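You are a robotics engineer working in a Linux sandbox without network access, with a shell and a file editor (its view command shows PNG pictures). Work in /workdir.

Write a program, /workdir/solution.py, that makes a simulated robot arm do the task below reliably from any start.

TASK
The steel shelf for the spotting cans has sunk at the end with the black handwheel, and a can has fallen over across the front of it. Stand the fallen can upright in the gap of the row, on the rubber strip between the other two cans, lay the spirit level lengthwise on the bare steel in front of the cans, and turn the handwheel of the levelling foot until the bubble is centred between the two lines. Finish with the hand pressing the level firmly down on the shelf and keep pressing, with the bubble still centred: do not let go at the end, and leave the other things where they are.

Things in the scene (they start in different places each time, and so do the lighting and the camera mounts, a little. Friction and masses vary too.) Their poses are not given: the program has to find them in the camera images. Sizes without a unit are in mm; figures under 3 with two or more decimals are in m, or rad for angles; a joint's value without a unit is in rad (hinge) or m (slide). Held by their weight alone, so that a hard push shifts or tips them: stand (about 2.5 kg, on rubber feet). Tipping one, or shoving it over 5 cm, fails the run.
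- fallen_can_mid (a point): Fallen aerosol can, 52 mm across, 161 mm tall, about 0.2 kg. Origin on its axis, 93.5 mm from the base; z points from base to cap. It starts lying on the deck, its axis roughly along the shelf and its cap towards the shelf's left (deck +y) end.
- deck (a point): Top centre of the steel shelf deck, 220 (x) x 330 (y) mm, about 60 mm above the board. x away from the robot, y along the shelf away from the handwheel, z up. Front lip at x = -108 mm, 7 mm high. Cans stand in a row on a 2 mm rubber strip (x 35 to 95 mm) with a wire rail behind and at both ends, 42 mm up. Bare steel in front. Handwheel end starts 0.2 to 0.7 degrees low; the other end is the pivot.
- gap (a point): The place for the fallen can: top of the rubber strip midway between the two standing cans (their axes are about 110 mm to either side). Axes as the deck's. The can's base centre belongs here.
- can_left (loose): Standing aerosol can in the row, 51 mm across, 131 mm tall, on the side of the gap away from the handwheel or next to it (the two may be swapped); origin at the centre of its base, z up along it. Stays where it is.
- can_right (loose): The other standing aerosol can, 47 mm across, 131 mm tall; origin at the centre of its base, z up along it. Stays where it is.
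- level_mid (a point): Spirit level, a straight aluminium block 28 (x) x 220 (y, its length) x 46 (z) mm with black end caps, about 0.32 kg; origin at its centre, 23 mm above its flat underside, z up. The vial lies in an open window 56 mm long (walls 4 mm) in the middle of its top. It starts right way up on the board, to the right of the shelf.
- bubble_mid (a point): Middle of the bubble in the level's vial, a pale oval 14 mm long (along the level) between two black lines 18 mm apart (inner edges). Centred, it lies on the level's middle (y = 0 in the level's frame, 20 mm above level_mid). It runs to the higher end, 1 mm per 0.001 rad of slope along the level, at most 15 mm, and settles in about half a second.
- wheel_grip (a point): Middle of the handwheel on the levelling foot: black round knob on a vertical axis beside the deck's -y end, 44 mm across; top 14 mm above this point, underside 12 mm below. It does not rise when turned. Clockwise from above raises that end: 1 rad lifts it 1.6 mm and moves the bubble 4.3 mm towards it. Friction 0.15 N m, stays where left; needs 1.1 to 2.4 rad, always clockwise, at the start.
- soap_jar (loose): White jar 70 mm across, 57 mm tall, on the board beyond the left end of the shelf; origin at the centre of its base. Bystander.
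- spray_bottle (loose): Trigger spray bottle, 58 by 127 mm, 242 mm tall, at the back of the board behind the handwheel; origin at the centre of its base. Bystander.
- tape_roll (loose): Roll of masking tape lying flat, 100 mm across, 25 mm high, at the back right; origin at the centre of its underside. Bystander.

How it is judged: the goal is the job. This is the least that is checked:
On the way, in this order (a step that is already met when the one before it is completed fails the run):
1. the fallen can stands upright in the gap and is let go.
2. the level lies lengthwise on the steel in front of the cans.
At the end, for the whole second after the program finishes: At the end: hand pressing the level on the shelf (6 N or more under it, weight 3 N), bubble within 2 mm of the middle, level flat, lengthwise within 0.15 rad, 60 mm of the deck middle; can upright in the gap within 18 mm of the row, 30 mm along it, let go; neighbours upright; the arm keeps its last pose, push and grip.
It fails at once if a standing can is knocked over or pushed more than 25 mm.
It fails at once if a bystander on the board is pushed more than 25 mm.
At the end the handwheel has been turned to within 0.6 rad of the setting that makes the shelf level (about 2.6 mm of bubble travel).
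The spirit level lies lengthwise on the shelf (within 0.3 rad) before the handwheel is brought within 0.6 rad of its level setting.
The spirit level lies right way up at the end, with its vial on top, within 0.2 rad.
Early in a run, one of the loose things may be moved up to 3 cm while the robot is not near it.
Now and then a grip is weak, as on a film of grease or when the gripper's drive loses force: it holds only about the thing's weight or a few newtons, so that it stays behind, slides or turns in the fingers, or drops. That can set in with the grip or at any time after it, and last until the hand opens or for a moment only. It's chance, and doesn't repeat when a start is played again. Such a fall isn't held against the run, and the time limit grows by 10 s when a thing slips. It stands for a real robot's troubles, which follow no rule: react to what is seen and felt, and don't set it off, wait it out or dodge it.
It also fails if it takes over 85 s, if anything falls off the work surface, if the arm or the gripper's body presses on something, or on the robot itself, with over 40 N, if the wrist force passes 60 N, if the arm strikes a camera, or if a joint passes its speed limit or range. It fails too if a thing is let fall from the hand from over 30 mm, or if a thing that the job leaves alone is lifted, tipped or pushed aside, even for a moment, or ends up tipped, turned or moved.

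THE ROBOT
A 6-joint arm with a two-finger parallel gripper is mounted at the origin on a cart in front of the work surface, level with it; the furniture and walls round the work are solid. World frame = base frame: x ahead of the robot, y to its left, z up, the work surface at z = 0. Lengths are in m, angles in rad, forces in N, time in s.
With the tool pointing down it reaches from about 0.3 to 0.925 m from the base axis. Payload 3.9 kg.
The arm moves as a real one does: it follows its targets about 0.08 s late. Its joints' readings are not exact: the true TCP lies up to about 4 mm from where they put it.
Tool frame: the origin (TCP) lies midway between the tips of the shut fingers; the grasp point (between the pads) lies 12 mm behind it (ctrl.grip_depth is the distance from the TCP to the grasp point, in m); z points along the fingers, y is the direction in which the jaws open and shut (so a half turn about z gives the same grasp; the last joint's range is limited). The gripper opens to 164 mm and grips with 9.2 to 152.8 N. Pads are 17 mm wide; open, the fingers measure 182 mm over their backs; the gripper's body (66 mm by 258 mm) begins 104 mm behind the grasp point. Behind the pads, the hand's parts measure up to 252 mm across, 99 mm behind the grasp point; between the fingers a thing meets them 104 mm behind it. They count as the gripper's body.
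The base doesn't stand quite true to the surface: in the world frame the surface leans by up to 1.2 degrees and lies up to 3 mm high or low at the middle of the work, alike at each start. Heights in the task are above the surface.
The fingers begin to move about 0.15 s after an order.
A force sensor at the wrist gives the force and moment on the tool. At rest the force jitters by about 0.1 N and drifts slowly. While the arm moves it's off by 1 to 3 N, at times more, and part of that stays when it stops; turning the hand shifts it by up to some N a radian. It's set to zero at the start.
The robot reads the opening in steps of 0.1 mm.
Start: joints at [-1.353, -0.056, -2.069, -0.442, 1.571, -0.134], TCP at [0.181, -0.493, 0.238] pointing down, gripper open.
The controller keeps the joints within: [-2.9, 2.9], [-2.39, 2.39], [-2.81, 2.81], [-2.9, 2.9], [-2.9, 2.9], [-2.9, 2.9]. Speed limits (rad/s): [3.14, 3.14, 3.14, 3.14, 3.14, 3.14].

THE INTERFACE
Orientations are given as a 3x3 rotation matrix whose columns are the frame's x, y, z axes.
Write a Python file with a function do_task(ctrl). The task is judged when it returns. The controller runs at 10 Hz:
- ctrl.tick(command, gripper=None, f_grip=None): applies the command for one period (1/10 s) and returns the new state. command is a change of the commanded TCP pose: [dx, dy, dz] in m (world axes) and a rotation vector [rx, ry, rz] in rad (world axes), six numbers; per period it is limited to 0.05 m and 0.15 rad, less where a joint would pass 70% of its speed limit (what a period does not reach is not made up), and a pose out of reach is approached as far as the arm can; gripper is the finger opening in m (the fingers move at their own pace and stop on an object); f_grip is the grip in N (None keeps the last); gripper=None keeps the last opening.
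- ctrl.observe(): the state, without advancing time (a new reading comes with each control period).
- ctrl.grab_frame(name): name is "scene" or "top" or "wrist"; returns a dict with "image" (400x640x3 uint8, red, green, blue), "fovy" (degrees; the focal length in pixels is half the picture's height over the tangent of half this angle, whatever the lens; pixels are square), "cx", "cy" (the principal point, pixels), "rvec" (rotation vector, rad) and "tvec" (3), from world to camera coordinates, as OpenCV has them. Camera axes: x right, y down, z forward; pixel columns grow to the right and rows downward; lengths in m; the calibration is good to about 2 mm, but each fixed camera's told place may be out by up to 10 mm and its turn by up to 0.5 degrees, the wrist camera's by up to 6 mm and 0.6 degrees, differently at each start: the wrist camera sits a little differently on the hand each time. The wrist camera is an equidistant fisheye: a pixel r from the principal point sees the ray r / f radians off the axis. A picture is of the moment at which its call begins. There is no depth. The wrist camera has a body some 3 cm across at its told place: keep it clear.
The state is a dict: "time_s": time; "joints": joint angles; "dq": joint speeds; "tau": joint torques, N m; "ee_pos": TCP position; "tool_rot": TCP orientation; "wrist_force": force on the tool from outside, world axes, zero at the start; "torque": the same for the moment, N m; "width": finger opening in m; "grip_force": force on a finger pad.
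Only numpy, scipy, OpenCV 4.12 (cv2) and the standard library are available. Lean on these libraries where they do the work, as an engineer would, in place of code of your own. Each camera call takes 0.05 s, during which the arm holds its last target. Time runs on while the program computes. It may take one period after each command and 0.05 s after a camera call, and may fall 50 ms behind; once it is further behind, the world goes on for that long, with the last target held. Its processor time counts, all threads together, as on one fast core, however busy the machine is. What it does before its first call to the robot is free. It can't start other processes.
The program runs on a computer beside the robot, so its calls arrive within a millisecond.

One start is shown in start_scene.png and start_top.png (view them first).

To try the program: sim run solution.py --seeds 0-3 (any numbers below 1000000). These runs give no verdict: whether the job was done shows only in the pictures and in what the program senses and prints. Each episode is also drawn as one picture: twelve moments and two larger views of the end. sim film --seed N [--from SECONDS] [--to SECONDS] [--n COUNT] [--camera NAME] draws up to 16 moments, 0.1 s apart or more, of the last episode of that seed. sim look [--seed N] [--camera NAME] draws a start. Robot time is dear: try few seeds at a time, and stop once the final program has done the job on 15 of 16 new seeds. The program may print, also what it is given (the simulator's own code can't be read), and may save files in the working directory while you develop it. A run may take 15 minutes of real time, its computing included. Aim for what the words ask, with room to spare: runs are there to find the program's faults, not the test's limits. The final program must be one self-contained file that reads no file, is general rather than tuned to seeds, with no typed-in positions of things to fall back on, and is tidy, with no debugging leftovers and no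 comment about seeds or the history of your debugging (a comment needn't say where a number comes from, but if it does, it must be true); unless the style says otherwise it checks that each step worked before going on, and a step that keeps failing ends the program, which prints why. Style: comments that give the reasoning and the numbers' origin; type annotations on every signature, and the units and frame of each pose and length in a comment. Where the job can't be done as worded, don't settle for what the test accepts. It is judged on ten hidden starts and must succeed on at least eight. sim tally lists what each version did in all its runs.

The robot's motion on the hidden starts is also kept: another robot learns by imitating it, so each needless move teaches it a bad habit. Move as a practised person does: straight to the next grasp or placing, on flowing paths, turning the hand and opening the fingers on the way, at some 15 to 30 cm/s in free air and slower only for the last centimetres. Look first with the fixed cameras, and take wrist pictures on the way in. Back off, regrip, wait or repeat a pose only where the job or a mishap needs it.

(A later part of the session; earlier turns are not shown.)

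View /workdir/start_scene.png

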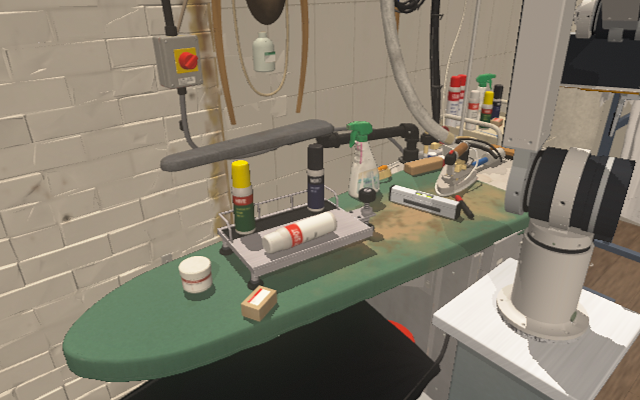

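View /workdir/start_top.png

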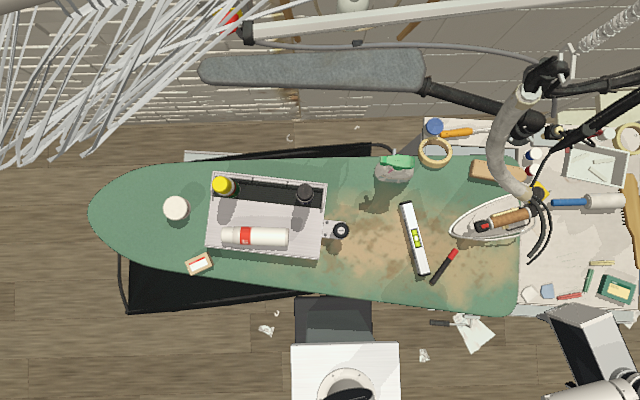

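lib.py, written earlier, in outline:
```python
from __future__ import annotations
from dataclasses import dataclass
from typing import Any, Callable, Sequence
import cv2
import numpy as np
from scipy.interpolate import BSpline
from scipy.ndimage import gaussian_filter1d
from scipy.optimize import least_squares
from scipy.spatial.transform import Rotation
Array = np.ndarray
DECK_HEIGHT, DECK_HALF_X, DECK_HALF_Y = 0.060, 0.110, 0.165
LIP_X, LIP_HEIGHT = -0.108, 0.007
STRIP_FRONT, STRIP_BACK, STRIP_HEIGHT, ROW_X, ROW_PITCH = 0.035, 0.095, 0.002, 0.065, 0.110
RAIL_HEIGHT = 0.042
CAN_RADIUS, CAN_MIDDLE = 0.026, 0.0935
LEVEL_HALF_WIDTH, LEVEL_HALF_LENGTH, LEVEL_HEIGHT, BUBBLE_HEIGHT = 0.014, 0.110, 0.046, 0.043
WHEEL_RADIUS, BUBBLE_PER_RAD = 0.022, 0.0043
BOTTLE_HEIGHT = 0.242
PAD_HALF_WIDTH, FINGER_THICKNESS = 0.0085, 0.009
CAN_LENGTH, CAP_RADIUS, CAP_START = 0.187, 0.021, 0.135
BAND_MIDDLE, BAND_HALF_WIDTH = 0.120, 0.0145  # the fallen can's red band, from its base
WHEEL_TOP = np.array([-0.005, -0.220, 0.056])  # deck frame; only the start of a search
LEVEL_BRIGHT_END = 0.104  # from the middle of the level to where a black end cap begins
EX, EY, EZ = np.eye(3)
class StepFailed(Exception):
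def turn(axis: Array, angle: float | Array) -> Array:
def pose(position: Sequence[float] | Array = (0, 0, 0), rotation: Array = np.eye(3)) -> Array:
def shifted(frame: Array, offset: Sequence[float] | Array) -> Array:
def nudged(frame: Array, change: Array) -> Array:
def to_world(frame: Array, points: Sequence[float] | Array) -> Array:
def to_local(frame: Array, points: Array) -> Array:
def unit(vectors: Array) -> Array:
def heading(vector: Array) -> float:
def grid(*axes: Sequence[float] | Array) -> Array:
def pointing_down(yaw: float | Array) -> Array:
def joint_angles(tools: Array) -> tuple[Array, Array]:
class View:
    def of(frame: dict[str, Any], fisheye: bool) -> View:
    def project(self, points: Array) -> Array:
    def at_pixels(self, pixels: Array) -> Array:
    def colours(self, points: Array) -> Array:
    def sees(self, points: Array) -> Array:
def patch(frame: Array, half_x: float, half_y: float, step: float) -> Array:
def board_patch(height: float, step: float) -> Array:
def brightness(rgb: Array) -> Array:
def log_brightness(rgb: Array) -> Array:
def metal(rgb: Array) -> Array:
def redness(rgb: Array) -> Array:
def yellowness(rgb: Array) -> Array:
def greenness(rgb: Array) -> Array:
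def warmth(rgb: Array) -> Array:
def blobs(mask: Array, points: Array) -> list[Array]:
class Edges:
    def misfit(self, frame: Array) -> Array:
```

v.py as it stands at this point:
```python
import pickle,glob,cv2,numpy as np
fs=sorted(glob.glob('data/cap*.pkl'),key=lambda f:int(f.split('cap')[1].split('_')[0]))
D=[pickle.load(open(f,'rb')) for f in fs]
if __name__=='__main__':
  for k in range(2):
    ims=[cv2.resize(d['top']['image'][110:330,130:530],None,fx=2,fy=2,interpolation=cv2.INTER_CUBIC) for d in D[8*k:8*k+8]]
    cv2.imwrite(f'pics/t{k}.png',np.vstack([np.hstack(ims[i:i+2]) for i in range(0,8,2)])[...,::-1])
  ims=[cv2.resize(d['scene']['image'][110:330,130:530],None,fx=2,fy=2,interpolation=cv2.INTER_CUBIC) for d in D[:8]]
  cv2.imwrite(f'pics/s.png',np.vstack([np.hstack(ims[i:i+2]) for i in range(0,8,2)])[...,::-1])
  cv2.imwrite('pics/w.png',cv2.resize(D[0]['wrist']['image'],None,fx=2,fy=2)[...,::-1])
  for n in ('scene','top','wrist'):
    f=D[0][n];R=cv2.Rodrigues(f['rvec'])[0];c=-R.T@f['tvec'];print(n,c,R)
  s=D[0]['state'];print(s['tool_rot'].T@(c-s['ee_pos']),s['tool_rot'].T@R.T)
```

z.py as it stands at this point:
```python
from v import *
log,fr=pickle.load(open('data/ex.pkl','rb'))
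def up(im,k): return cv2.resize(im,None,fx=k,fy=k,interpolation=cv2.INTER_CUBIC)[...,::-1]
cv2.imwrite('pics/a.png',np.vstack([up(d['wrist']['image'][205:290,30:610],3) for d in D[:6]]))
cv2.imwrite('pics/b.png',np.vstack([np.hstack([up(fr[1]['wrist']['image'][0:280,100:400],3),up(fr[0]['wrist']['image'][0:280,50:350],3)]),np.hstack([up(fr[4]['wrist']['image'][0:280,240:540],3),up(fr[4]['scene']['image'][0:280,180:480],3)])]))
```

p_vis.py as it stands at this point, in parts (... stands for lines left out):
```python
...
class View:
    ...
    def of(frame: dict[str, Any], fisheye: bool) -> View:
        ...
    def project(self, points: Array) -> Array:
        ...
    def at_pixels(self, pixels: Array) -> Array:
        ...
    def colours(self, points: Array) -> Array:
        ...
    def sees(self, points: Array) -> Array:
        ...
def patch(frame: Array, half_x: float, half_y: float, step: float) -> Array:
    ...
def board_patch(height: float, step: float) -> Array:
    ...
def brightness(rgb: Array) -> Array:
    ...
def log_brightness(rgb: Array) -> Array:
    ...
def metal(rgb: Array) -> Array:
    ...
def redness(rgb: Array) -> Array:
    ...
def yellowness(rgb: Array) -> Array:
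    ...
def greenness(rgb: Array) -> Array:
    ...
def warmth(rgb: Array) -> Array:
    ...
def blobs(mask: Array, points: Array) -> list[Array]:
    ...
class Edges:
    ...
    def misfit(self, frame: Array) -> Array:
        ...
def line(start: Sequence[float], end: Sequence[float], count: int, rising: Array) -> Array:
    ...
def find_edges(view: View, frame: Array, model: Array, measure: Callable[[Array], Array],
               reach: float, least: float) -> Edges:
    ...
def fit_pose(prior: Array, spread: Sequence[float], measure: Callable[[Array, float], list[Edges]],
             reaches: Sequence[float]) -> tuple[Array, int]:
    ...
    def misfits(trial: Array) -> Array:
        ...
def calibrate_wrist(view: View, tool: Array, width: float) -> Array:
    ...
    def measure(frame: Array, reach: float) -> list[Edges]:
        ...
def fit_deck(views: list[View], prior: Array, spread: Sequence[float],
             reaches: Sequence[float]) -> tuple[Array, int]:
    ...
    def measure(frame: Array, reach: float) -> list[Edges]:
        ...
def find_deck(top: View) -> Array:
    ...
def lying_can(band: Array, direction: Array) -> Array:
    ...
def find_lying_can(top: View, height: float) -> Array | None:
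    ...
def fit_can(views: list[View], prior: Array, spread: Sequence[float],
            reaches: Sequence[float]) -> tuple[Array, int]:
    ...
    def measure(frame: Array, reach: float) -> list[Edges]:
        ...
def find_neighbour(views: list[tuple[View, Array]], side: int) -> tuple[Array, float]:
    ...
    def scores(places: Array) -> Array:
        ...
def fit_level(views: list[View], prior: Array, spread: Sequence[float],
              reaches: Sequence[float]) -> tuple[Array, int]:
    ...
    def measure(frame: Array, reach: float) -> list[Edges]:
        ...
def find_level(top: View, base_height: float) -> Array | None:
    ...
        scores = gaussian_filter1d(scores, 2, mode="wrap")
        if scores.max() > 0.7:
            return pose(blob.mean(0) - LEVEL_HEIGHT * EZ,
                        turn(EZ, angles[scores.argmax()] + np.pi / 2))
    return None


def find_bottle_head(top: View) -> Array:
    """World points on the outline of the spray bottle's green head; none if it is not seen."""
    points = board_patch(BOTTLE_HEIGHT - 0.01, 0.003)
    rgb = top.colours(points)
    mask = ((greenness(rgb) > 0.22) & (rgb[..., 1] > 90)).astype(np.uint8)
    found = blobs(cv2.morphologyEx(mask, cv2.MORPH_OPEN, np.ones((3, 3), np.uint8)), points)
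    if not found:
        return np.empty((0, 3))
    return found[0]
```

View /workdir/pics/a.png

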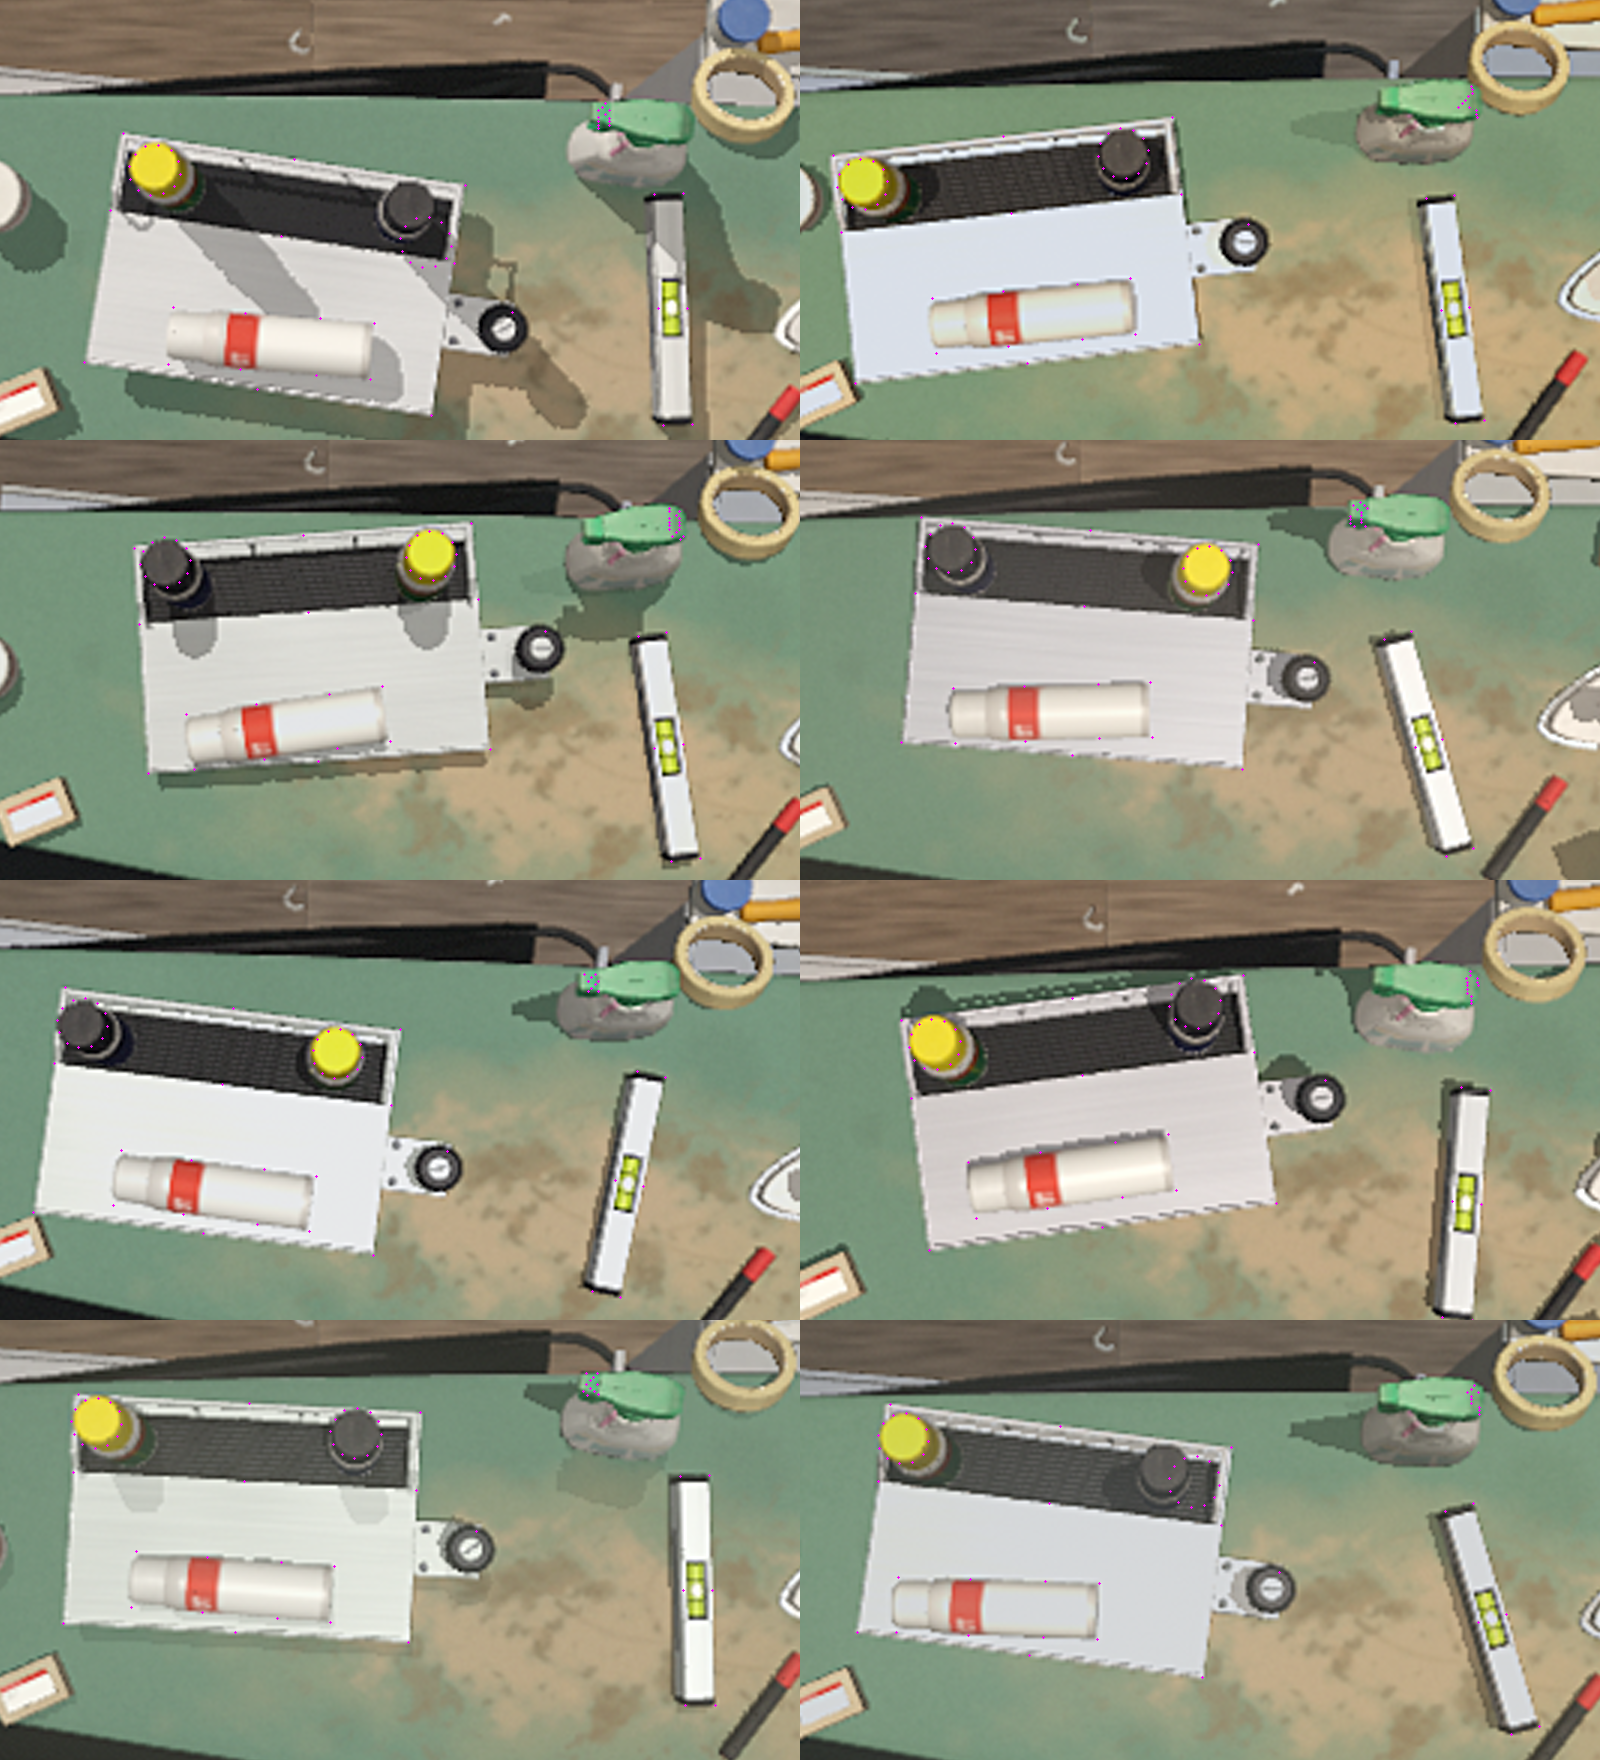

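```bash
cd /workdir; cat > p_col.py <<'E'
# ---------------------------------------------------------------------------- clearance

def can_spheres(can: Array) -> Array:
    """A can at the given pose as rows of (world centre, radius); small ones make the cap's rim."""
    rim = (CAP_RADIUS - 0.006) * turn(EZ, np.arange(8) * np.pi / 4) @ EX + (CAN_LENGTH - 0.005) * EZ
    heights = np.r_[np.linspace(0.02, CAP_START - 0.015, 6), CAP_START + 0.012, CAP_START + 0.028]
    radii = [CAN_RADIUS] * 6 + [CAP_RADIUS + 0.001] * 2 + [0.007] * 8
    return np.c_[to_world(can, np.vstack([np.outer(heights, EZ), rim])), radii]


def hand_clearance(tools: Array, width: float, spheres: Array) -> Array:
    """For each tool pose, the least gap between the hand and the spheres (world centre, radius)."""
    local = (spheres[:, :3] - tools[:, None, :3, 3]) @ tools[:, :3, :3]
    x, y, z = np.moveaxis(local.astype(np.float32), -1, 0)
    to_camera = np.sqrt((x - 0.077)**2 + (y - 0.006)**2 + (z + 0.233)**2) - 0.025
    x, y = abs(x), abs(y)

    def box(half_x: float, y0: float, y1: float, z0: float, z1: float) -> Array:
        a, b, c = x - half_x, np.maximum(y0 - y, y - y1), np.maximum(z0 - z, z - z1)
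        outside = np.sqrt(np.maximum(a, 0)**2 + np.maximum(b, 0)**2 + np.maximum(c, 0)**2)
        return outside + np.minimum(np.maximum(np.maximum(a, b), c), 0)

    gaps = np.minimum.reduce([
        box(0.033, -1, 0.129, -0.26, -0.112),  # body, with the fingers' carriers on it
        box(0.010, width / 2, width / 2 + 0.018, -0.115, 0.0),  # fingers, thicker at the root
        to_camera])
    return (gaps - spheres[:, 3]).min(1)


def arm_comfort(tools: Array) -> Array:
    """For each tool pose, how far the arm is from its limits, scaled to compare with a clearance.

    0.1 rad of joint range counts as 10 mm. The fourth joint has to stay well above the board
    and the cart and away from the base column, and the wrist away from its singularity.
    """
    joints, fourth = joint_angles(tools)
    limits = np.array([2.9, 2.39, 2.81, 2.9, 2.9, 2.9])
    return np.minimum.reduce([0.1 * (limits - abs(joints)).min(1), 0.1 * (joints[:, 4] - 0.35),
                              0.3 * (fourth[:, 0] - 0.15), 0.3 * (fourth[:, 1] - 0.09)])


E
cat p_head.py p_vis.py p_col.py > lib.py
cat > t2.py <<'E'
import pickle
from lib import *
np.set_printoptions(precision=2,suppress=True,linewidth=200)
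log,fr=pickle.load(open('data/ex.pkl','rb'))
T=np.array([pose(s['ee_pos'],s['tool_rot']) for s in log]);print(abs(joint_angles(T)[0]-[s['joints'] for s in log]).max())
C=pickle.load(open('data/coarse.pkl','rb'))
for k,(deck,can,lev,nb,b) in enumerate(C):
    nb=[np.array([.061,s*.108,.002]) for s in(1,-1)]
    S=np.vstack([can_spheres(deck@pose(a)) for a in nb])
    G=grid(np.arange(.04,.141,.01),np.radians(np.arange(5,46,5)),np.radians([0,5,10,15]))
    g,th,ph=G.T
    def incan(g,th,ph): # tool in can frame (x up)
        R0=np.c_[EZ,EY,-EX]
        R=turn(EZ,ph)@turn(EY,-th)@R0
        return pose(np.outer(g,EZ)+.009*R[:,:,2],R)
    pick=can@incan(g,th,ph)
    if k==0:print(pick[-1],can)
    cp=hand_clearance(pick,.072,S)
    ps=np.radians(np.arange(-50,51,10))
    res=[]
    for p in ps:
        pl=deck@pose([.065,0,.002],turn(EZ,p+np.pi))@incan(g,th,0*ph)
        res.append([hand_clearance(pl,.075,S),arm_comfort(pl)])
    res=np.array(res)
    line_=''
    for mx in (0,10,15):
      for sel in (ps>=0,ps<=0):
        sc=np.minimum(res.min(1),cp)-(ph>np.radians(mx+1))-(~sel)[:,None];i,j=np.unravel_index(sc.argmax(),sc.shape)
        line_+=f'| {sc.max()*1e3:3.0f} g{g[j]*1e3:3.0f} th{np.degrees(th[j]):2.0f} ph{np.degrees(ph[j]):2.0f} ps{np.degrees(ps[i]):3.0f} '
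    print(k,line_)
E
python3 t2.py
```

```text
0.000252157790323837
[[-0.02  0.94 -0.34  0.51]
 [ 0.73 -0.22 -0.65  0.17]
 [-0.68 -0.26 -0.68  0.08]
 [ 0.    0.    0.    1.  ]] [[ 0.    0.97  0.22  0.48]
 [ 0.   -0.22  0.97  0.04]
 [ 1.    0.    0.    0.09]
 [ 0.    0.    0.    1.  ]]
0 |   5 g 50 th35 ph 0 ps  0 |   8 g 70 th30 ph 0 ps-20 |   5 g 50 th35 ph 0 ps  0 |   8 g 70 th30 ph 0 ps-20 |   5 g 50 th35 ph 0 ps  0 |   8 g 70 th30 ph 0 ps-20 
1 | -11 g 40 th30 ph 0 ps  0 |  -6 g 50 th25 ph 0 ps-30 | -11 g 40 th30 ph 0 ps  0 |  -6 g 50 th25 ph 0 ps-30 | -11 g 40 th30 ph 0 ps  0 |  -6 g 50 th25 ph 0 ps-30 
2 |  -5 g140 th45 ph 0 ps  0 |  -4 g 60 th25 ph 0 ps-30 |  -5 g140 th45 ph 0 ps  0 |  -4 g 60 th25 ph 0 ps-30 |  -5 g140 th45 ph 0 ps  0 |  -4 g 60 th25 ph 0 ps-30 
3 |  -8 g 40 th30 ph 0 ps  0 |  -3 g 40 th25 ph 0 ps-30 |  -8 g 40 th30 ph 0 ps  0 |  -3 g 40 th25 ph 0 ps-30 |  -8 g 40 th30 ph 0 ps  0 |  -3 g 40 th25 ph 0 ps-30 
4 |   9 g140 th45 ph 0 ps  0 |   9 g140 th45 ph 0 ps-30 |   9 g140 th45 ph 0 ps  0 |   9 g140 th45 ph 0 ps-30 |   9 g140 th45 ph 0 ps  0 |   9 g140 th45 ph 0 ps-30 
5 |   9 g140 th45 ph 0 ps  0 |   9 g140 th45 ph 0 ps-30 |   9 g140 th45 ph 5 ps  0 |   9 g140 th45 ph 5 ps-30 |   9 g140 th45 ph 5 ps  0 |   9 g140 th45 ph 5 ps-30 
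6 | -11 g 70 th20 ph 0 ps 40 |  -8 g 50 th25 ph 0 ps-30 | -11 g 70 th20 ph 0 ps 40 |  -8 g 50 th25 ph 0 ps-30 | -11 g 70 th20 ph 0 ps 40 |  -8 g 50 th25 ph 0 ps-30 
7 |   5 g140 th45 ph 0 ps  0 |   5 g140 th45 ph 0 ps-30 |   5 g140 th45 ph 0 ps  0 |   5 g140 th45 ph 0 ps-30 |   5 g140 th45 ph 0 ps  0 |   5 g140 th45 ph 0 ps-30 
8 |  -8 g 40 th35 ph 0 ps  0 |   4 g 80 th20 ph 0 ps-30 |  -8 g 40 th35 ph 0 ps  0 |   4 g 80 th20 ph 0 ps-30 |  -8 g 40 th35 ph 0 ps  0 |   4 g 80 th20 ph 0 ps-30 
9 |   0 g 40 th35 ph 0 ps  0 |   3 g 60 th30 ph 0 ps-20 |   0 g 40 th35 ph 0 ps  0 |   3 g 60 th30 ph 0 ps-20 |   0 g 40 th35 ph 0 ps  0 |   3 g 60 th30 ph 0 ps-20 
10 |   2 g140 th45 ph 0 ps  0 |   2 g140 th45 ph 0 ps-40 |   2 g140 th45 ph 0 ps  0 |   2 g140 th45 ph 0 ps-40 |   2 g140 th45 ph 0 ps  0 |   2 g140 th45 ph 0 ps-40 
11 |  -0 g140 th45 ph 0 ps  0 |  -0 g140 th45 ph 0 ps-50 |  -0 g140 th45 ph 0 ps  0 |  -0 g140 th45 ph 0 ps-50 |  -0 g140 th45 ph 0 ps  0 |  -0 g140 th45 ph 0 ps-50 
12 |  -1 g 60 th30 ph 0 ps  0 |   7 g 50 th30 ph 0 ps-20 |  -1 g 60 th30 ph 0 ps  0 |   7 g 50 th30 ph 0 ps-20 |  -1 g 60 th30 ph 0 ps  0 |   7 g 50 th30 ph 0 ps-20 
13 | -11 g 40 th30 ph 0 ps  0 |  -8 g 70 th20 ph 0 ps-40 | -11 g 40 th30 ph 0 ps  0 |  -8 g 70 th20 ph 0 ps-40 | -11 g 40 th30 ph 0 ps  0 |  -8 g 70 th20 ph 0 ps-40 
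14 |  -5 g 50 th30 ph 0 ps  0 |   0 g 40 th30 ph 0 ps-20 |  -5 g 50 th30 ph 0 ps  0 |   0 g 40 th30 ph 0 ps-20 |  -5 g 50 th30 ph 0 ps  0 |   0 g 40 th30 ph 0 ps-20 
15 |   8 g140 th45 ph 0 ps  0 |   8 g140 th45 ph 0 ps-30 |   8 g140 th45 ph 0 ps  0 |   8 g140 th45 ph 0 ps-30 |   8 g140 th45 ph 0 ps  0 |   8 g140 th45 ph 0 ps-30
```

```bash
cd /workdir; cat > t2.py <<'E'
import pickle
from lib import *
np.set_printoptions(precision=2,suppress=True,linewidth=200)
C=pickle.load(open('data/coarse.pkl','rb'))
for k,(deck,can,lev,nb,b) in enumerate(C):
    nb=[np.array([.061,s*.108,.002]) for s in(1,-1)]
    rail=np.c_[to_world(deck,grid(np.linspace(.035,.105,6),[-.16,.16],[.04])),[.004]*12]
    S=np.vstack([can_spheres(deck@pose(a)) for a in nb]+[rail])
    G=grid(np.arange(.04,.141,.01),np.radians(np.arange(5,71,5)),np.radians([0,5,10,15,20]))
    g,th,ph=G.T
    def incan(g,th,ph): # tool in can frame (x up)
        R0=np.c_[EZ,EY,-EX]
        R=turn(EZ,-ph)@turn(EY,-th)@R0
        return pose(np.outer(g,EZ)+.009*R[:,:,2],R)
    pick=can@incan(g,th,ph)
    cp=np.minimum(hand_clearance(pick,.072,S),arm_comfort(pick))
    ps=np.radians(np.arange(-90,91,10))
    res=[]
    for p in ps:
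        pl=deck@pose([.065,0,.002],turn(EZ,p+np.pi))@incan(g,th,0*ph)
        res.append([hand_clearance(pl,.075,S),arm_comfort(pl)])
    res=np.array(res)
    line_=''
    for mx in (0,10,15,20):
      for sel in (th<.7,th>=.7):
        sc=np.minimum(res.min(1),cp)-(ph>np.radians(mx+1))-(~sel);i,j=np.unravel_index(sc.argmax(),sc.shape)
        line_+=f'|{sc.max()*1e3:3.0f} g{g[j]*1e3:3.0f} t{np.degrees(th[j]):2.0f} p{np.degrees(ph[j]):2.0f} s{np.degrees(ps[i]):3.0f} '
    print('%2d'%k,line_)
E
python3 t2.py
```

```text
 0 |  8 g 70 t30 p 0 s-20 |-22 g 40 t45 p 0 s-30 |  9 g 70 t30 p 5 s-20 |-12 g 40 t45 p10 s-20 | 11 g 40 t40 p15 s  0 | -4 g 40 t45 p15 s-10 | 14 g 50 t40 p20 s  0 |  8 g 40 t45 p20 s  0 
 1 | -6 g 50 t25 p 0 s-30 | 11 g140 t65 p 0 s-90 |  0 g 40 t35 p10 s-10 | 16 g140 t65 p10 s-90 |  7 g 40 t40 p15 s-10 | 20 g140 t70 p15 s-90 | 16 g140 t40 p20 s-20 | 26 g140 t70 p20 s-90 
 2 | -4 g 60 t25 p 0 s-30 | 15 g140 t60 p 0 s-90 | 13 g140 t40 p10 s-30 | 24 g140 t65 p10 s-90 | 24 g140 t40 p15 s-10 | 29 g140 t65 p15 s-90 | 28 g140 t40 p20 s-10 | 29 g140 t65 p15 s-90 
 3 | -3 g 40 t25 p 0 s-30 |  8 g140 t65 p 0 s-90 |  6 g 60 t30 p10 s-20 | 16 g140 t65 p10 s-90 | 11 g 40 t40 p15 s  0 | 21 g140 t65 p15 s-90 | 20 g140 t40 p20 s-20 | 28 g140 t65 p20 s-90 
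 4 |  2 g140 t40 p 0 s-40 | 29 g140 t65 p 0 s-90 | 19 g140 t40 p10 s-20 | 35 g140 t65 p10 s-90 | 28 g140 t40 p15 s-10 | 36 g140 t70 p15 s-90 | 28 g140 t40 p15 s-10 | 36 g140 t70 p15 s-90 
 5 |  1 g140 t40 p 0 s-40 | 30 g140 t65 p 0 s-90 | 15 g140 t40 p10 s-20 | 35 g140 t70 p10 s-90 | 25 g140 t40 p15 s-10 | 39 g140 t70 p15 s-90 | 28 g140 t40 p20 s-10 | 39 g140 t70 p15 s-90 
 6 | -8 g 50 t25 p 0 s-30 | 10 g140 t65 p 0 s-90 | -2 g 70 t25 p10 s-30 | 14 g140 t65 p10 s-90 |  4 g 50 t35 p15 s-20 | 18 g140 t70 p15 s-90 | 11 g 40 t40 p20 s-10 | 24 g140 t70 p20 s-90 
 7 | -2 g140 t40 p 0 s-40 | 27 g140 t60 p 0 s-10 | 16 g140 t40 p10 s-20 | 34 g140 t65 p10 s-90 | 26 g140 t40 p15 s-10 | 36 g140 t70 p15 s-90 | 28 g140 t40 p20 s-10 | 40 g140 t70 p20 s-90 
 8 |  4 g 80 t20 p 0 s-30 | -5 g140 t65 p 0 s-90 | 10 g 60 t35 p10 s-10 |  7 g140 t70 p10 s-90 | 15 g 60 t40 p15 s  0 | 17 g 40 t45 p15 s  0 | 21 g140 t25 p20 s-20 | 24 g 50 t45 p20 s  0 
 9 |  3 g 60 t30 p 0 s-20 |-13 g140 t70 p 0 s-90 |  7 g 60 t35 p10 s-10 | -1 g 40 t45 p10 s-10 | 13 g 50 t40 p15 s-10 | 12 g 40 t45 p15 s  0 | 19 g 70 t40 p20 s  0 | 21 g 50 t45 p20 s  0 
10 | -5 g140 t40 p 0 s-40 | 23 g140 t60 p 0 s-90 | 15 g140 t40 p10 s-20 | 30 g140 t65 p10 s-90 | 26 g140 t40 p15 s-10 | 30 g140 t65 p10 s-90 | 28 g140 t40 p20 s-10 | 30 g140 t65 p10 s-90 
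11 | -5 g 40 t25 p 0 s-30 | 22 g140 t60 p 0 s-90 | 12 g140 t40 p10 s-30 | 29 g140 t65 p10 s-90 | 22 g140 t40 p15 s-20 | 35 g140 t65 p15 s-90 | 28 g140 t40 p20 s-10 | 35 g140 t65 p15 s-90 
12 |  7 g 50 t30 p 0 s-20 | -9 g140 t70 p 0 s-90 | 10 g 70 t30 p10 s-20 |  0 g 40 t45 p10 s-10 | 16 g 70 t35 p15 s-10 | 13 g 40 t45 p15 s  0 | 21 g 70 t40 p20 s  0 | 22 g 40 t45 p20 s  0 
13 | -8 g 70 t20 p 0 s-40 | 10 g140 t65 p 0 s-90 | -2 g 40 t35 p10 s-20 | 14 g140 t65 p10 s-90 |  4 g 50 t35 p15 s-10 | 18 g140 t70 p15 s-90 | 12 g140 t40 p20 s-30 | 25 g140 t70 p20 s-90 
14 |  0 g 40 t30 p 0 s-20 | -8 g140 t65 p 0 s-90 |  6 g 60 t30 p10 s-20 |  1 g140 t70 p10 s-90 | 12 g 50 t40 p15 s-10 |  8 g 40 t45 p15 s  0 | 18 g 60 t40 p20 s  0 | 20 g 40 t45 p20 s  0 
15 |  0 g140 t40 p 0 s-40 | 29 g140 t65 p 0 s-90 | 15 g140 t40 p10 s-20 | 35 g140 t65 p10 s-90 | 25 g140 t40 p15 s-10 | 39 g140 t70 p15 s-90 | 28 g140 t40 p20 s-10 | 42 g140 t70 p20 s-90
```

```bash
cd /workdir; cat > t2.py <<'E'
import pickle
from lib import *
np.set_printoptions(precision=2,suppress=True,linewidth=200)
C=pickle.load(open('data/coarse.pkl','rb'))
for k,(deck,can,lev,nb,b) in enumerate(C):
    nb=[np.array([.061,s*.108,.002]) for s in(1,-1)]
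    rail=np.c_[to_world(deck,grid(np.linspace(.035,.105,6),[-.16,.16],[.04])),[.004]*12]
    S=np.vstack([can_spheres(deck@pose(a)) for a in nb]+[rail])
    G=grid(np.arange(.04,.141,.01),np.radians(np.arange(15,71,5)),np.radians([0,5,10,14,17,20,23,26]))
    g,th,ph=G.T
    line_=''
    for flip in (1,0):
        def incan(g,th,ph): # tool in can frame (x up)
            R0=np.c_[EZ,EY,-EX]
            R=turn(EZ,-ph)@turn(EY,-th)@R0@turn(EZ,flip*np.pi)
            e=(.009-.0085*np.sin(th))/np.cos(th)
            return pose(np.outer(g,EZ)+e[:,None]*R[:,:,2],R)
        pick=can@incan(g,th,ph)
        cp=np.minimum(hand_clearance(pick,.066,S),2*arm_comfort(pick))
        tips=grid([-.0085,.0085],[-.042,-.033,-.026,.026,.033,.042],[0],[1]);t=(np.linalg.inv(deck)@pick@tips.T)
        fl=(t[:,2]-.007*(t[:,0]<-.102)).min(1)
        ps=np.radians(np.arange(-60,131,10))
        res=[]
        for p in ps:
            pl=deck@pose([.065,0,.002],turn(EZ,p+np.pi))@incan(g,th,0*ph)
            res.append([hand_clearance(pl,.075,S),2*arm_comfort(pl)])
        res=np.array(res)
        for gm in (.131,.141):
            sc=np.minimum(np.minimum(res.min(1),cp),6*fl)-(g>gm);i,j=np.unravel_index(sc.argmax(),sc.shape)
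            line_+=f'|{sc.max()*1e3:3.0f} g{g[j]*1e3:3.0f} t{np.degrees(th[j]):2.0f} p{np.degrees(ph[j]):2.0f} s{np.degrees(ps[i]):3.0f} fl{fl[j]*1e3:4.1f} '
    print('%2d'%k,line_)
E
python3 t2.py
```

```text
 0 | 20 g 60 t35 p17 s-10 fl 5.1 | 20 g 60 t35 p17 s-10 fl 5.1 | 20 g 60 t35 p17 s-10 fl 5.1 | 20 g 60 t35 p17 s-10 fl 5.1 
 1 | 18 g130 t55 p20 s-20 fl 3.2 | 20 g140 t65 p 5 s-60 fl 6.4 | 21 g130 t70 p17 s-60 fl 5.1 | 28 g140 t70 p17 s-60 fl 5.1 
 2 | 17 g130 t55 p10 s-20 fl 2.8 | 23 g140 t65 p 5 s-60 fl 6.4 | 17 g130 t55 p10 s-20 fl 2.8 | 23 g140 t65 p 5 s-60 fl 6.4 
 3 | 17 g 50 t35 p20 s-10 fl 3.2 | 18 g140 t65 p 5 s-60 fl 6.4 | 19 g 40 t40 p20 s  0 fl 3.2 | 19 g 40 t40 p20 s  0 fl 3.2 
 4 | 30 g130 t65 p 5 s 90 fl 6.4 | 35 g140 t65 p 0 s-60 fl10.0 | 30 g130 t65 p 5 s 90 fl 6.4 | 38 g140 t65 p 5 s 80 fl 6.4 
 5 | 27 g130 t65 p 0 s 70 fl10.0 | 36 g140 t65 p 0 s-60 fl10.0 | 30 g130 t65 p 5 s 90 fl 6.4 | 38 g140 t65 p 5 s 80 fl 6.4 
 6 | 16 g130 t60 p20 s-60 fl 3.2 | 21 g140 t60 p17 s-60 fl 5.1 | 19 g130 t65 p20 s-60 fl 3.2 | 26 g140 t70 p17 s-60 fl 5.1 
 7 | 25 g130 t60 p 5 s-10 fl 6.4 | 31 g140 t65 p 0 s-60 fl10.0 | 26 g130 t65 p 5 s  0 fl 6.4 | 36 g140 t65 p 5 s-60 fl 6.4 
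 8 | 24 g 60 t35 p17 s-10 fl 5.1 | 24 g 60 t35 p17 s-10 fl 5.1 | 24 g 60 t35 p17 s-10 fl 5.1 | 24 g 60 t35 p17 s-10 fl 5.1 
 9 | 13 g 50 t35 p10 s-10 fl 2.8 | 13 g 50 t35 p10 s-10 fl 2.8 | 13 g 50 t35 p10 s-10 fl 2.8 | 13 g 50 t35 p10 s-10 fl 2.8 
10 | 23 g130 t65 p 5 s-60 fl 6.4 | 32 g140 t65 p 5 s-60 fl 6.4 | 23 g130 t65 p 5 s-60 fl 6.4 | 32 g140 t65 p 5 s-60 fl 6.4 
11 | 21 g130 t65 p 5 s-60 fl 6.4 | 30 g140 t65 p 5 s-60 fl 6.4 | 21 g130 t65 p 5 s-60 fl 6.4 | 30 g140 t65 p 5 s-60 fl 6.4 
12 | 16 g 40 t35 p10 s-10 fl 2.8 | 16 g 40 t35 p10 s-10 fl 2.8 | 16 g 40 t35 p10 s-10 fl 2.8 | 16 g 40 t35 p10 s-10 fl 2.8 
13 | 18 g130 t60 p20 s-60 fl 3.2 | 22 g140 t60 p17 s-60 fl 5.1 | 20 g130 t70 p17 s-60 fl 5.1 | 26 g140 t70 p17 s-60 fl 5.1 
14 | 11 g 40 t35 p10 s-10 fl 2.8 | 11 g 40 t35 p10 s-10 fl 2.8 | 11 g 40 t35 p10 s-10 fl 2.8 | 11 g 40 t35 p10 s-10 fl 2.8 
15 | 27 g130 t60 p 5 s  0 fl 6.4 | 30 g140 t65 p 0 s-60 fl10.0 | 30 g130 t65 p 5 s 90 fl 6.4 | 38 g140 t65 p 5 s 80 fl 6.4
```

```bash
cd /workdir; cat > o3.py <<'E'
from v import D
from lib import *
ims=[]
for d in D:
    top=View.of(d['top'],False);rgb=top.colours(patch(pose([.64,-.15,.232]),.08,.12,.001))[::-1,::-1]
    m=rgb[...,1]-np.maximum(rgb[...,0],rgb[...,2])
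    print(np.median(m[100:,:60]),np.percentile(m,[90,93,95,97,99]).round())
    ims.append(np.hstack([rgb,np.dstack([m*3]*3)]).clip(0,255).astype('u1'))
cv2.imwrite('pics/a.png',np.vstack([np.hstack(ims[i:i+4]) for i in range(0,16,4)])[...,::-1])
E
python3 o3.py
```

View /workdir/pics/a.png

```text
17.280762 [26. 27. 41. 44. 46.]
13.055176 [29. 31. 43. 47. 53.]
21.04248 [24. 27. 39. 41. 43.]
17.288086 [28. 29. 42. 46. 48.]
17.8125 [23. 24. 38. 40. 42.]
19.606445 [29. 31. 43. 47. 51.]
20.277344 [28. 29. 44. 47. 49.]
21.063965 [26. 27. 42. 44. 47.]
23.929688 [25. 27. 39. 43. 45.]
23.59375 [27. 30. 42. 45. 51.]
14.916016 [27. 28. 43. 46. 48.]
18.654297 [27. 29. 42. 45. 48.]
21.875 [25. 26. 41. 43. 46.]
15.628906 [27. 32. 43. 46. 48.]
16.017578 [24. 29. 40. 42. 44.]
19.563965 [27. 28. 43. 46. 48.]
```

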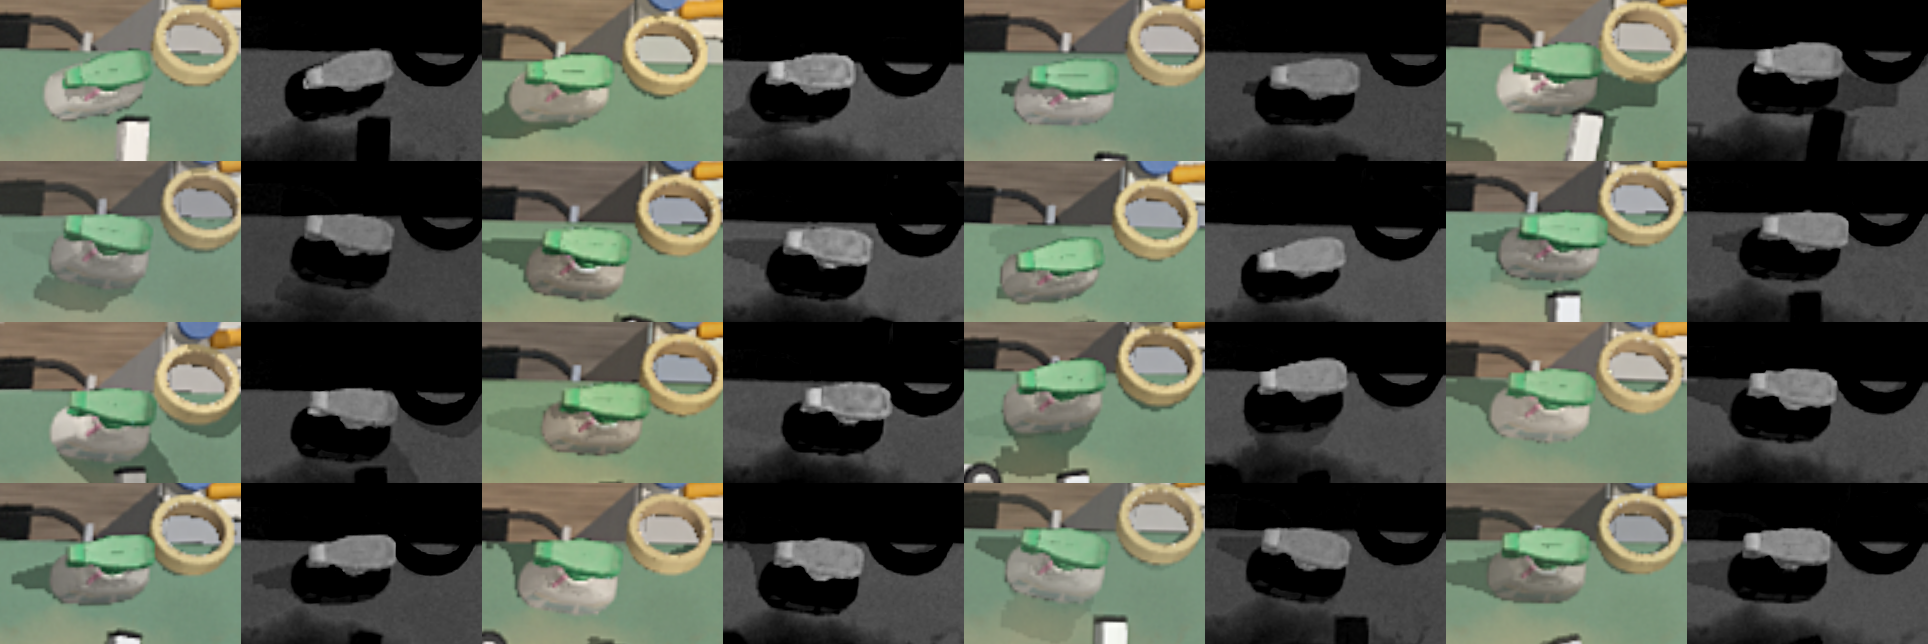

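```bash
cd /workdir; python3 - <<'E'
s=open('p_vis.py').read()
i=s.index('def find_bottle_head')
s=s[:i]+'''def find_bottle(top: View) -> Array | None:
    """Pose of the spray bottle, from its green head: origin on the board, x along the head."""
    step = 0.003
    points = board_patch(BOTTLE_HEIGHT - 0.01, step)
    rgb = top.colours(points)
    excess = rgb[..., 1] - np.maximum(rgb[..., 0], rgb[..., 2])
    mask = (excess > 1.35 * np.median(excess[excess > 18])).astype(np.uint8)  # against the board
    for blob in blobs(cv2.morphologyEx(mask, cv2.MORPH_OPEN, np.ones((3, 3), np.uint8)), points):
        if 0.0015 < len(blob) * step**2 < 0.004:  # the head is 85 x 32 mm
            axes = np.linalg.eigh(np.cov(blob[:, :2].T))[1]
            return pose(blob.mean(0) * [1, 1, 0], turn(EZ, heading(axes[:, 1])))
    return None


'''
open('p_vis.py','w').write(s)
s=open('p_col.py').read()
s=s.replace('def hand_clearance','''def bottle_spheres(bottle: Array) -> Array:
    """The spray bottle as rows of (world centre, radius): head, trigger, neck and body."""
    tiers = [(0.226, 0.028, 0.018), (0.2, 0.026, 0.017), (0.17, 0.022, 0.018),
             (0.13, 0.022, 0.026), (0.09, 0.035, 0.03), (0.04, 0.035, 0.03)]
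    rows = np.array([[x, 0, z, radius] for z, half, radius in tiers for x in (-half, 0, half)])
    return np.c_[to_world(bottle, rows[:, :3]), rows[:, 3]]


def hand_clearance''')
open('p_col.py','w').write(s)
E
cat p_head.py p_vis.py p_col.py > lib.py
cat > t3.py <<'E'
import pickle
from v import D
from lib import *
C=pickle.load(open('data/coarse.pkl','rb'))
for k,(deck,can,lev,nb,b) in enumerate(C):
    bt=find_bottle(View.of(D[k]['top'],False))
    S=np.vstack([can_spheres(deck@pose([.061,y,.002])) for y in(-.108,0,.108)]+[bottle_spheres(bt)])
    w=to_world(deck,[0,-.215,.056-.012]);l=f'{k:2d} {w[:2].round(3)} {bt[:2,3].round(3)}'
    yw=np.radians(np.arange(-180,180,2))
    for th in(0,10,20,25,30,35,40):
        R=pointing_down(yw)@turn(EY,np.radians(th));T=pose(w+.006*R[:,:,2],R)
        ok=(hand_clearance(T,.06,S)>.012)&(arm_comfort(T)>.008)
        e=np.flatnonzero(np.diff(np.r_[0,ok,0])).reshape(-1,2)
        if len(e): a,b=e[np.diff(e).argmax()]*2-180;l+=f' |{th}: {a:4d} {b:4d} ={b-a:3d}'
        else:l+=f' |{th}: none          '
    a=heading(lev[:,1]);a=(a+np.pi/2)%np.pi-np.pi/2
    T=pose(lev[:3,3]+.022*EZ,pointing_down(a))[None]
    print(l,'lev',hand_clearance(T,.06,S).round(3),hand_clearance(T,.06,np.array([[.482,-.385,.105,.02]])).round(3))
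print(R[90])
E
python3 t3.py
```

```text
 0 [ 0.524 -0.064] [ 0.65  -0.142] |0:   -4   34 = 38 |10:  -14   44 = 58 |20:  -24   52 = 76 |25:  -28   58 = 86 |30:  -32   62 = 94 |35:   24   64 = 40 |40:   32   68 = 36 lev [0.044] [0.038]
 1 [0.567 0.014] [ 0.649 -0.123] |0: -114  -54 = 60 |10:   78  136 = 58 |20:   94  146 = 52 |25:  -12   34 = 46 |30:  -16   38 = 54 |35:  -20   42 = 62 |40:  -26   44 = 70 lev [0.099] [0.042]
 2 [ 0.53  -0.079] [ 0.644 -0.143] |0: -174 -154 = 20 |10:   -4   36 = 40 |20:  -14   46 = 60 |25:  -18   50 = 68 |30:  -22   54 = 76 |35:   14   58 = 44 |40:   24   60 = 36 lev [0.074] [0.03]
 3 [ 0.514 -0.06 ] [ 0.661 -0.141] |0:   -2   50 = 52 |10:  -12   60 = 72 |20:  -22   70 = 92 |25:  -26   74 =100 |30:   22   76 = 54 |35:   32   80 = 48 |40:   38   82 = 44 lev [0.043] [0.048]
 4 [ 0.539 -0.064] [ 0.65  -0.142] |0:    2   22 = 20 |10:   -8   32 = 40 |20:  -18   40 = 58 |25:  -22   44 = 66 |30:  -26   48 = 74 |35:  -30   52 = 82 |40:   20   56 = 36 lev [0.094] [0.018]
 5 [ 0.544 -0.014] [ 0.637 -0.139] |0: -106  -66 = 40 |10:   84  124 = 40 |20:  -20   36 = 56 |25:  -24   40 = 64 |30:  -28   44 = 72 |35:  -32   46 = 78 |40:  -36   -8 = 28 lev [0.071] [0.033]
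 6 [ 0.549 -0.038] [ 0.625 -0.131] |0:  -90  -54 = 36 |10: -104  -70 = 34 |20:   -8   26 = 34 |25:  -12   30 = 42 |30:  -18   36 = 54 |35:  -22   38 = 60 |40:  -26   42 = 68 lev [0.06] [0.025]
 7 [ 0.516 -0.044] [ 0.653 -0.152] |0:   -4   42 = 46 |10:  -14   70 = 84 |20:  -24   70 = 94 |25:  -28   70 = 98 |30:   22   70 = 48 |35:   34   74 = 40 |40:   38   74 = 36 lev [0.041] [0.044]
 8 [ 0.483 -0.044] [ 0.637 -0.145] |0:   -4  110 =114 |10:  -14  120 =134 |20:   26   90 = 64 |25:   38   88 = 50 |30:   44   88 = 44 |35:   48   88 = 40 |40:   50   88 = 38 lev [0.046] [0.034]
 9 [0.553 0.   ] [ 0.642 -0.159] |0: -124  -56 = 68 |10: -150  -72 = 78 |20:   80  142 = 62 |25:   88  148 = 60 |30:  -20   44 = 64 |35:  -24   48 = 72 |40:  -28   48 = 76 lev [0.061] [0.035]
10 [ 0.59  -0.062] [ 0.665 -0.132] |0:  -72  -58 = 14 |10:   -2   20 = 22 |20:  -10   28 = 38 |25:  -16   30 = 46 |30:  -20   30 = 50 |35:  -24   30 = 54 |40:  -28   32 = 60 lev [0.074] [0.046]
11 [ 0.543 -0.069] [ 0.655 -0.14 ] |0:   -2   24 = 26 |10:  -12   32 = 44 |20:  -22   42 = 64 |25:  -26   46 = 72 |30:  -30   50 = 80 |35:  -34   54 = 88 |40:   12   56 = 44 lev [0.078] [0.051]
12 [0.511 0.008] [ 0.651 -0.145] |0:   -2  112 =114 |10:  -12  122 =134 |20:  -22  132 =154 |25:   14   80 = 66 |30:   36   80 = 44 |35:   42   80 = 38 |40:   48   80 = 32 lev [0.062] [0.058]
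13 [ 0.583 -0.048] [ 0.646 -0.13 ] |0:  -82  -56 = 26 |10:  -90  -70 = 20 |20:   -8   18 = 26 |25:  -14   24 = 38 |30:  -18   24 = 42 |35:  -22   24 = 46 |40:  -26   26 = 52 lev [0.074] [0.046]
14 [ 0.555 -0.003] [ 0.657 -0.134] |0: -108  -66 = 42 |10:  -10   32 = 42 |20:  -20   42 = 62 |25:  -24   46 = 70 |30:  -28   50 = 78 |35:  -32   52 = 84 |40:  -38   56 = 94 lev [0.068] [0.023]
15 [ 0.525 -0.007] [ 0.659 -0.134] |0:   -4  110 =114 |10:  -14   74 = 88 |20:  -24   74 = 98 |25:  -28   74 =102 |30:   18   74 = 56 |35:   32   74 = 42 |40:   40   74 = 34 lev [0.073] [0.024]
[[ 0.76604444  0.          0.64278761]
 [ 0.         -1.          0.        ]
 [ 0.64278761  0.         -0.76604444]]
```

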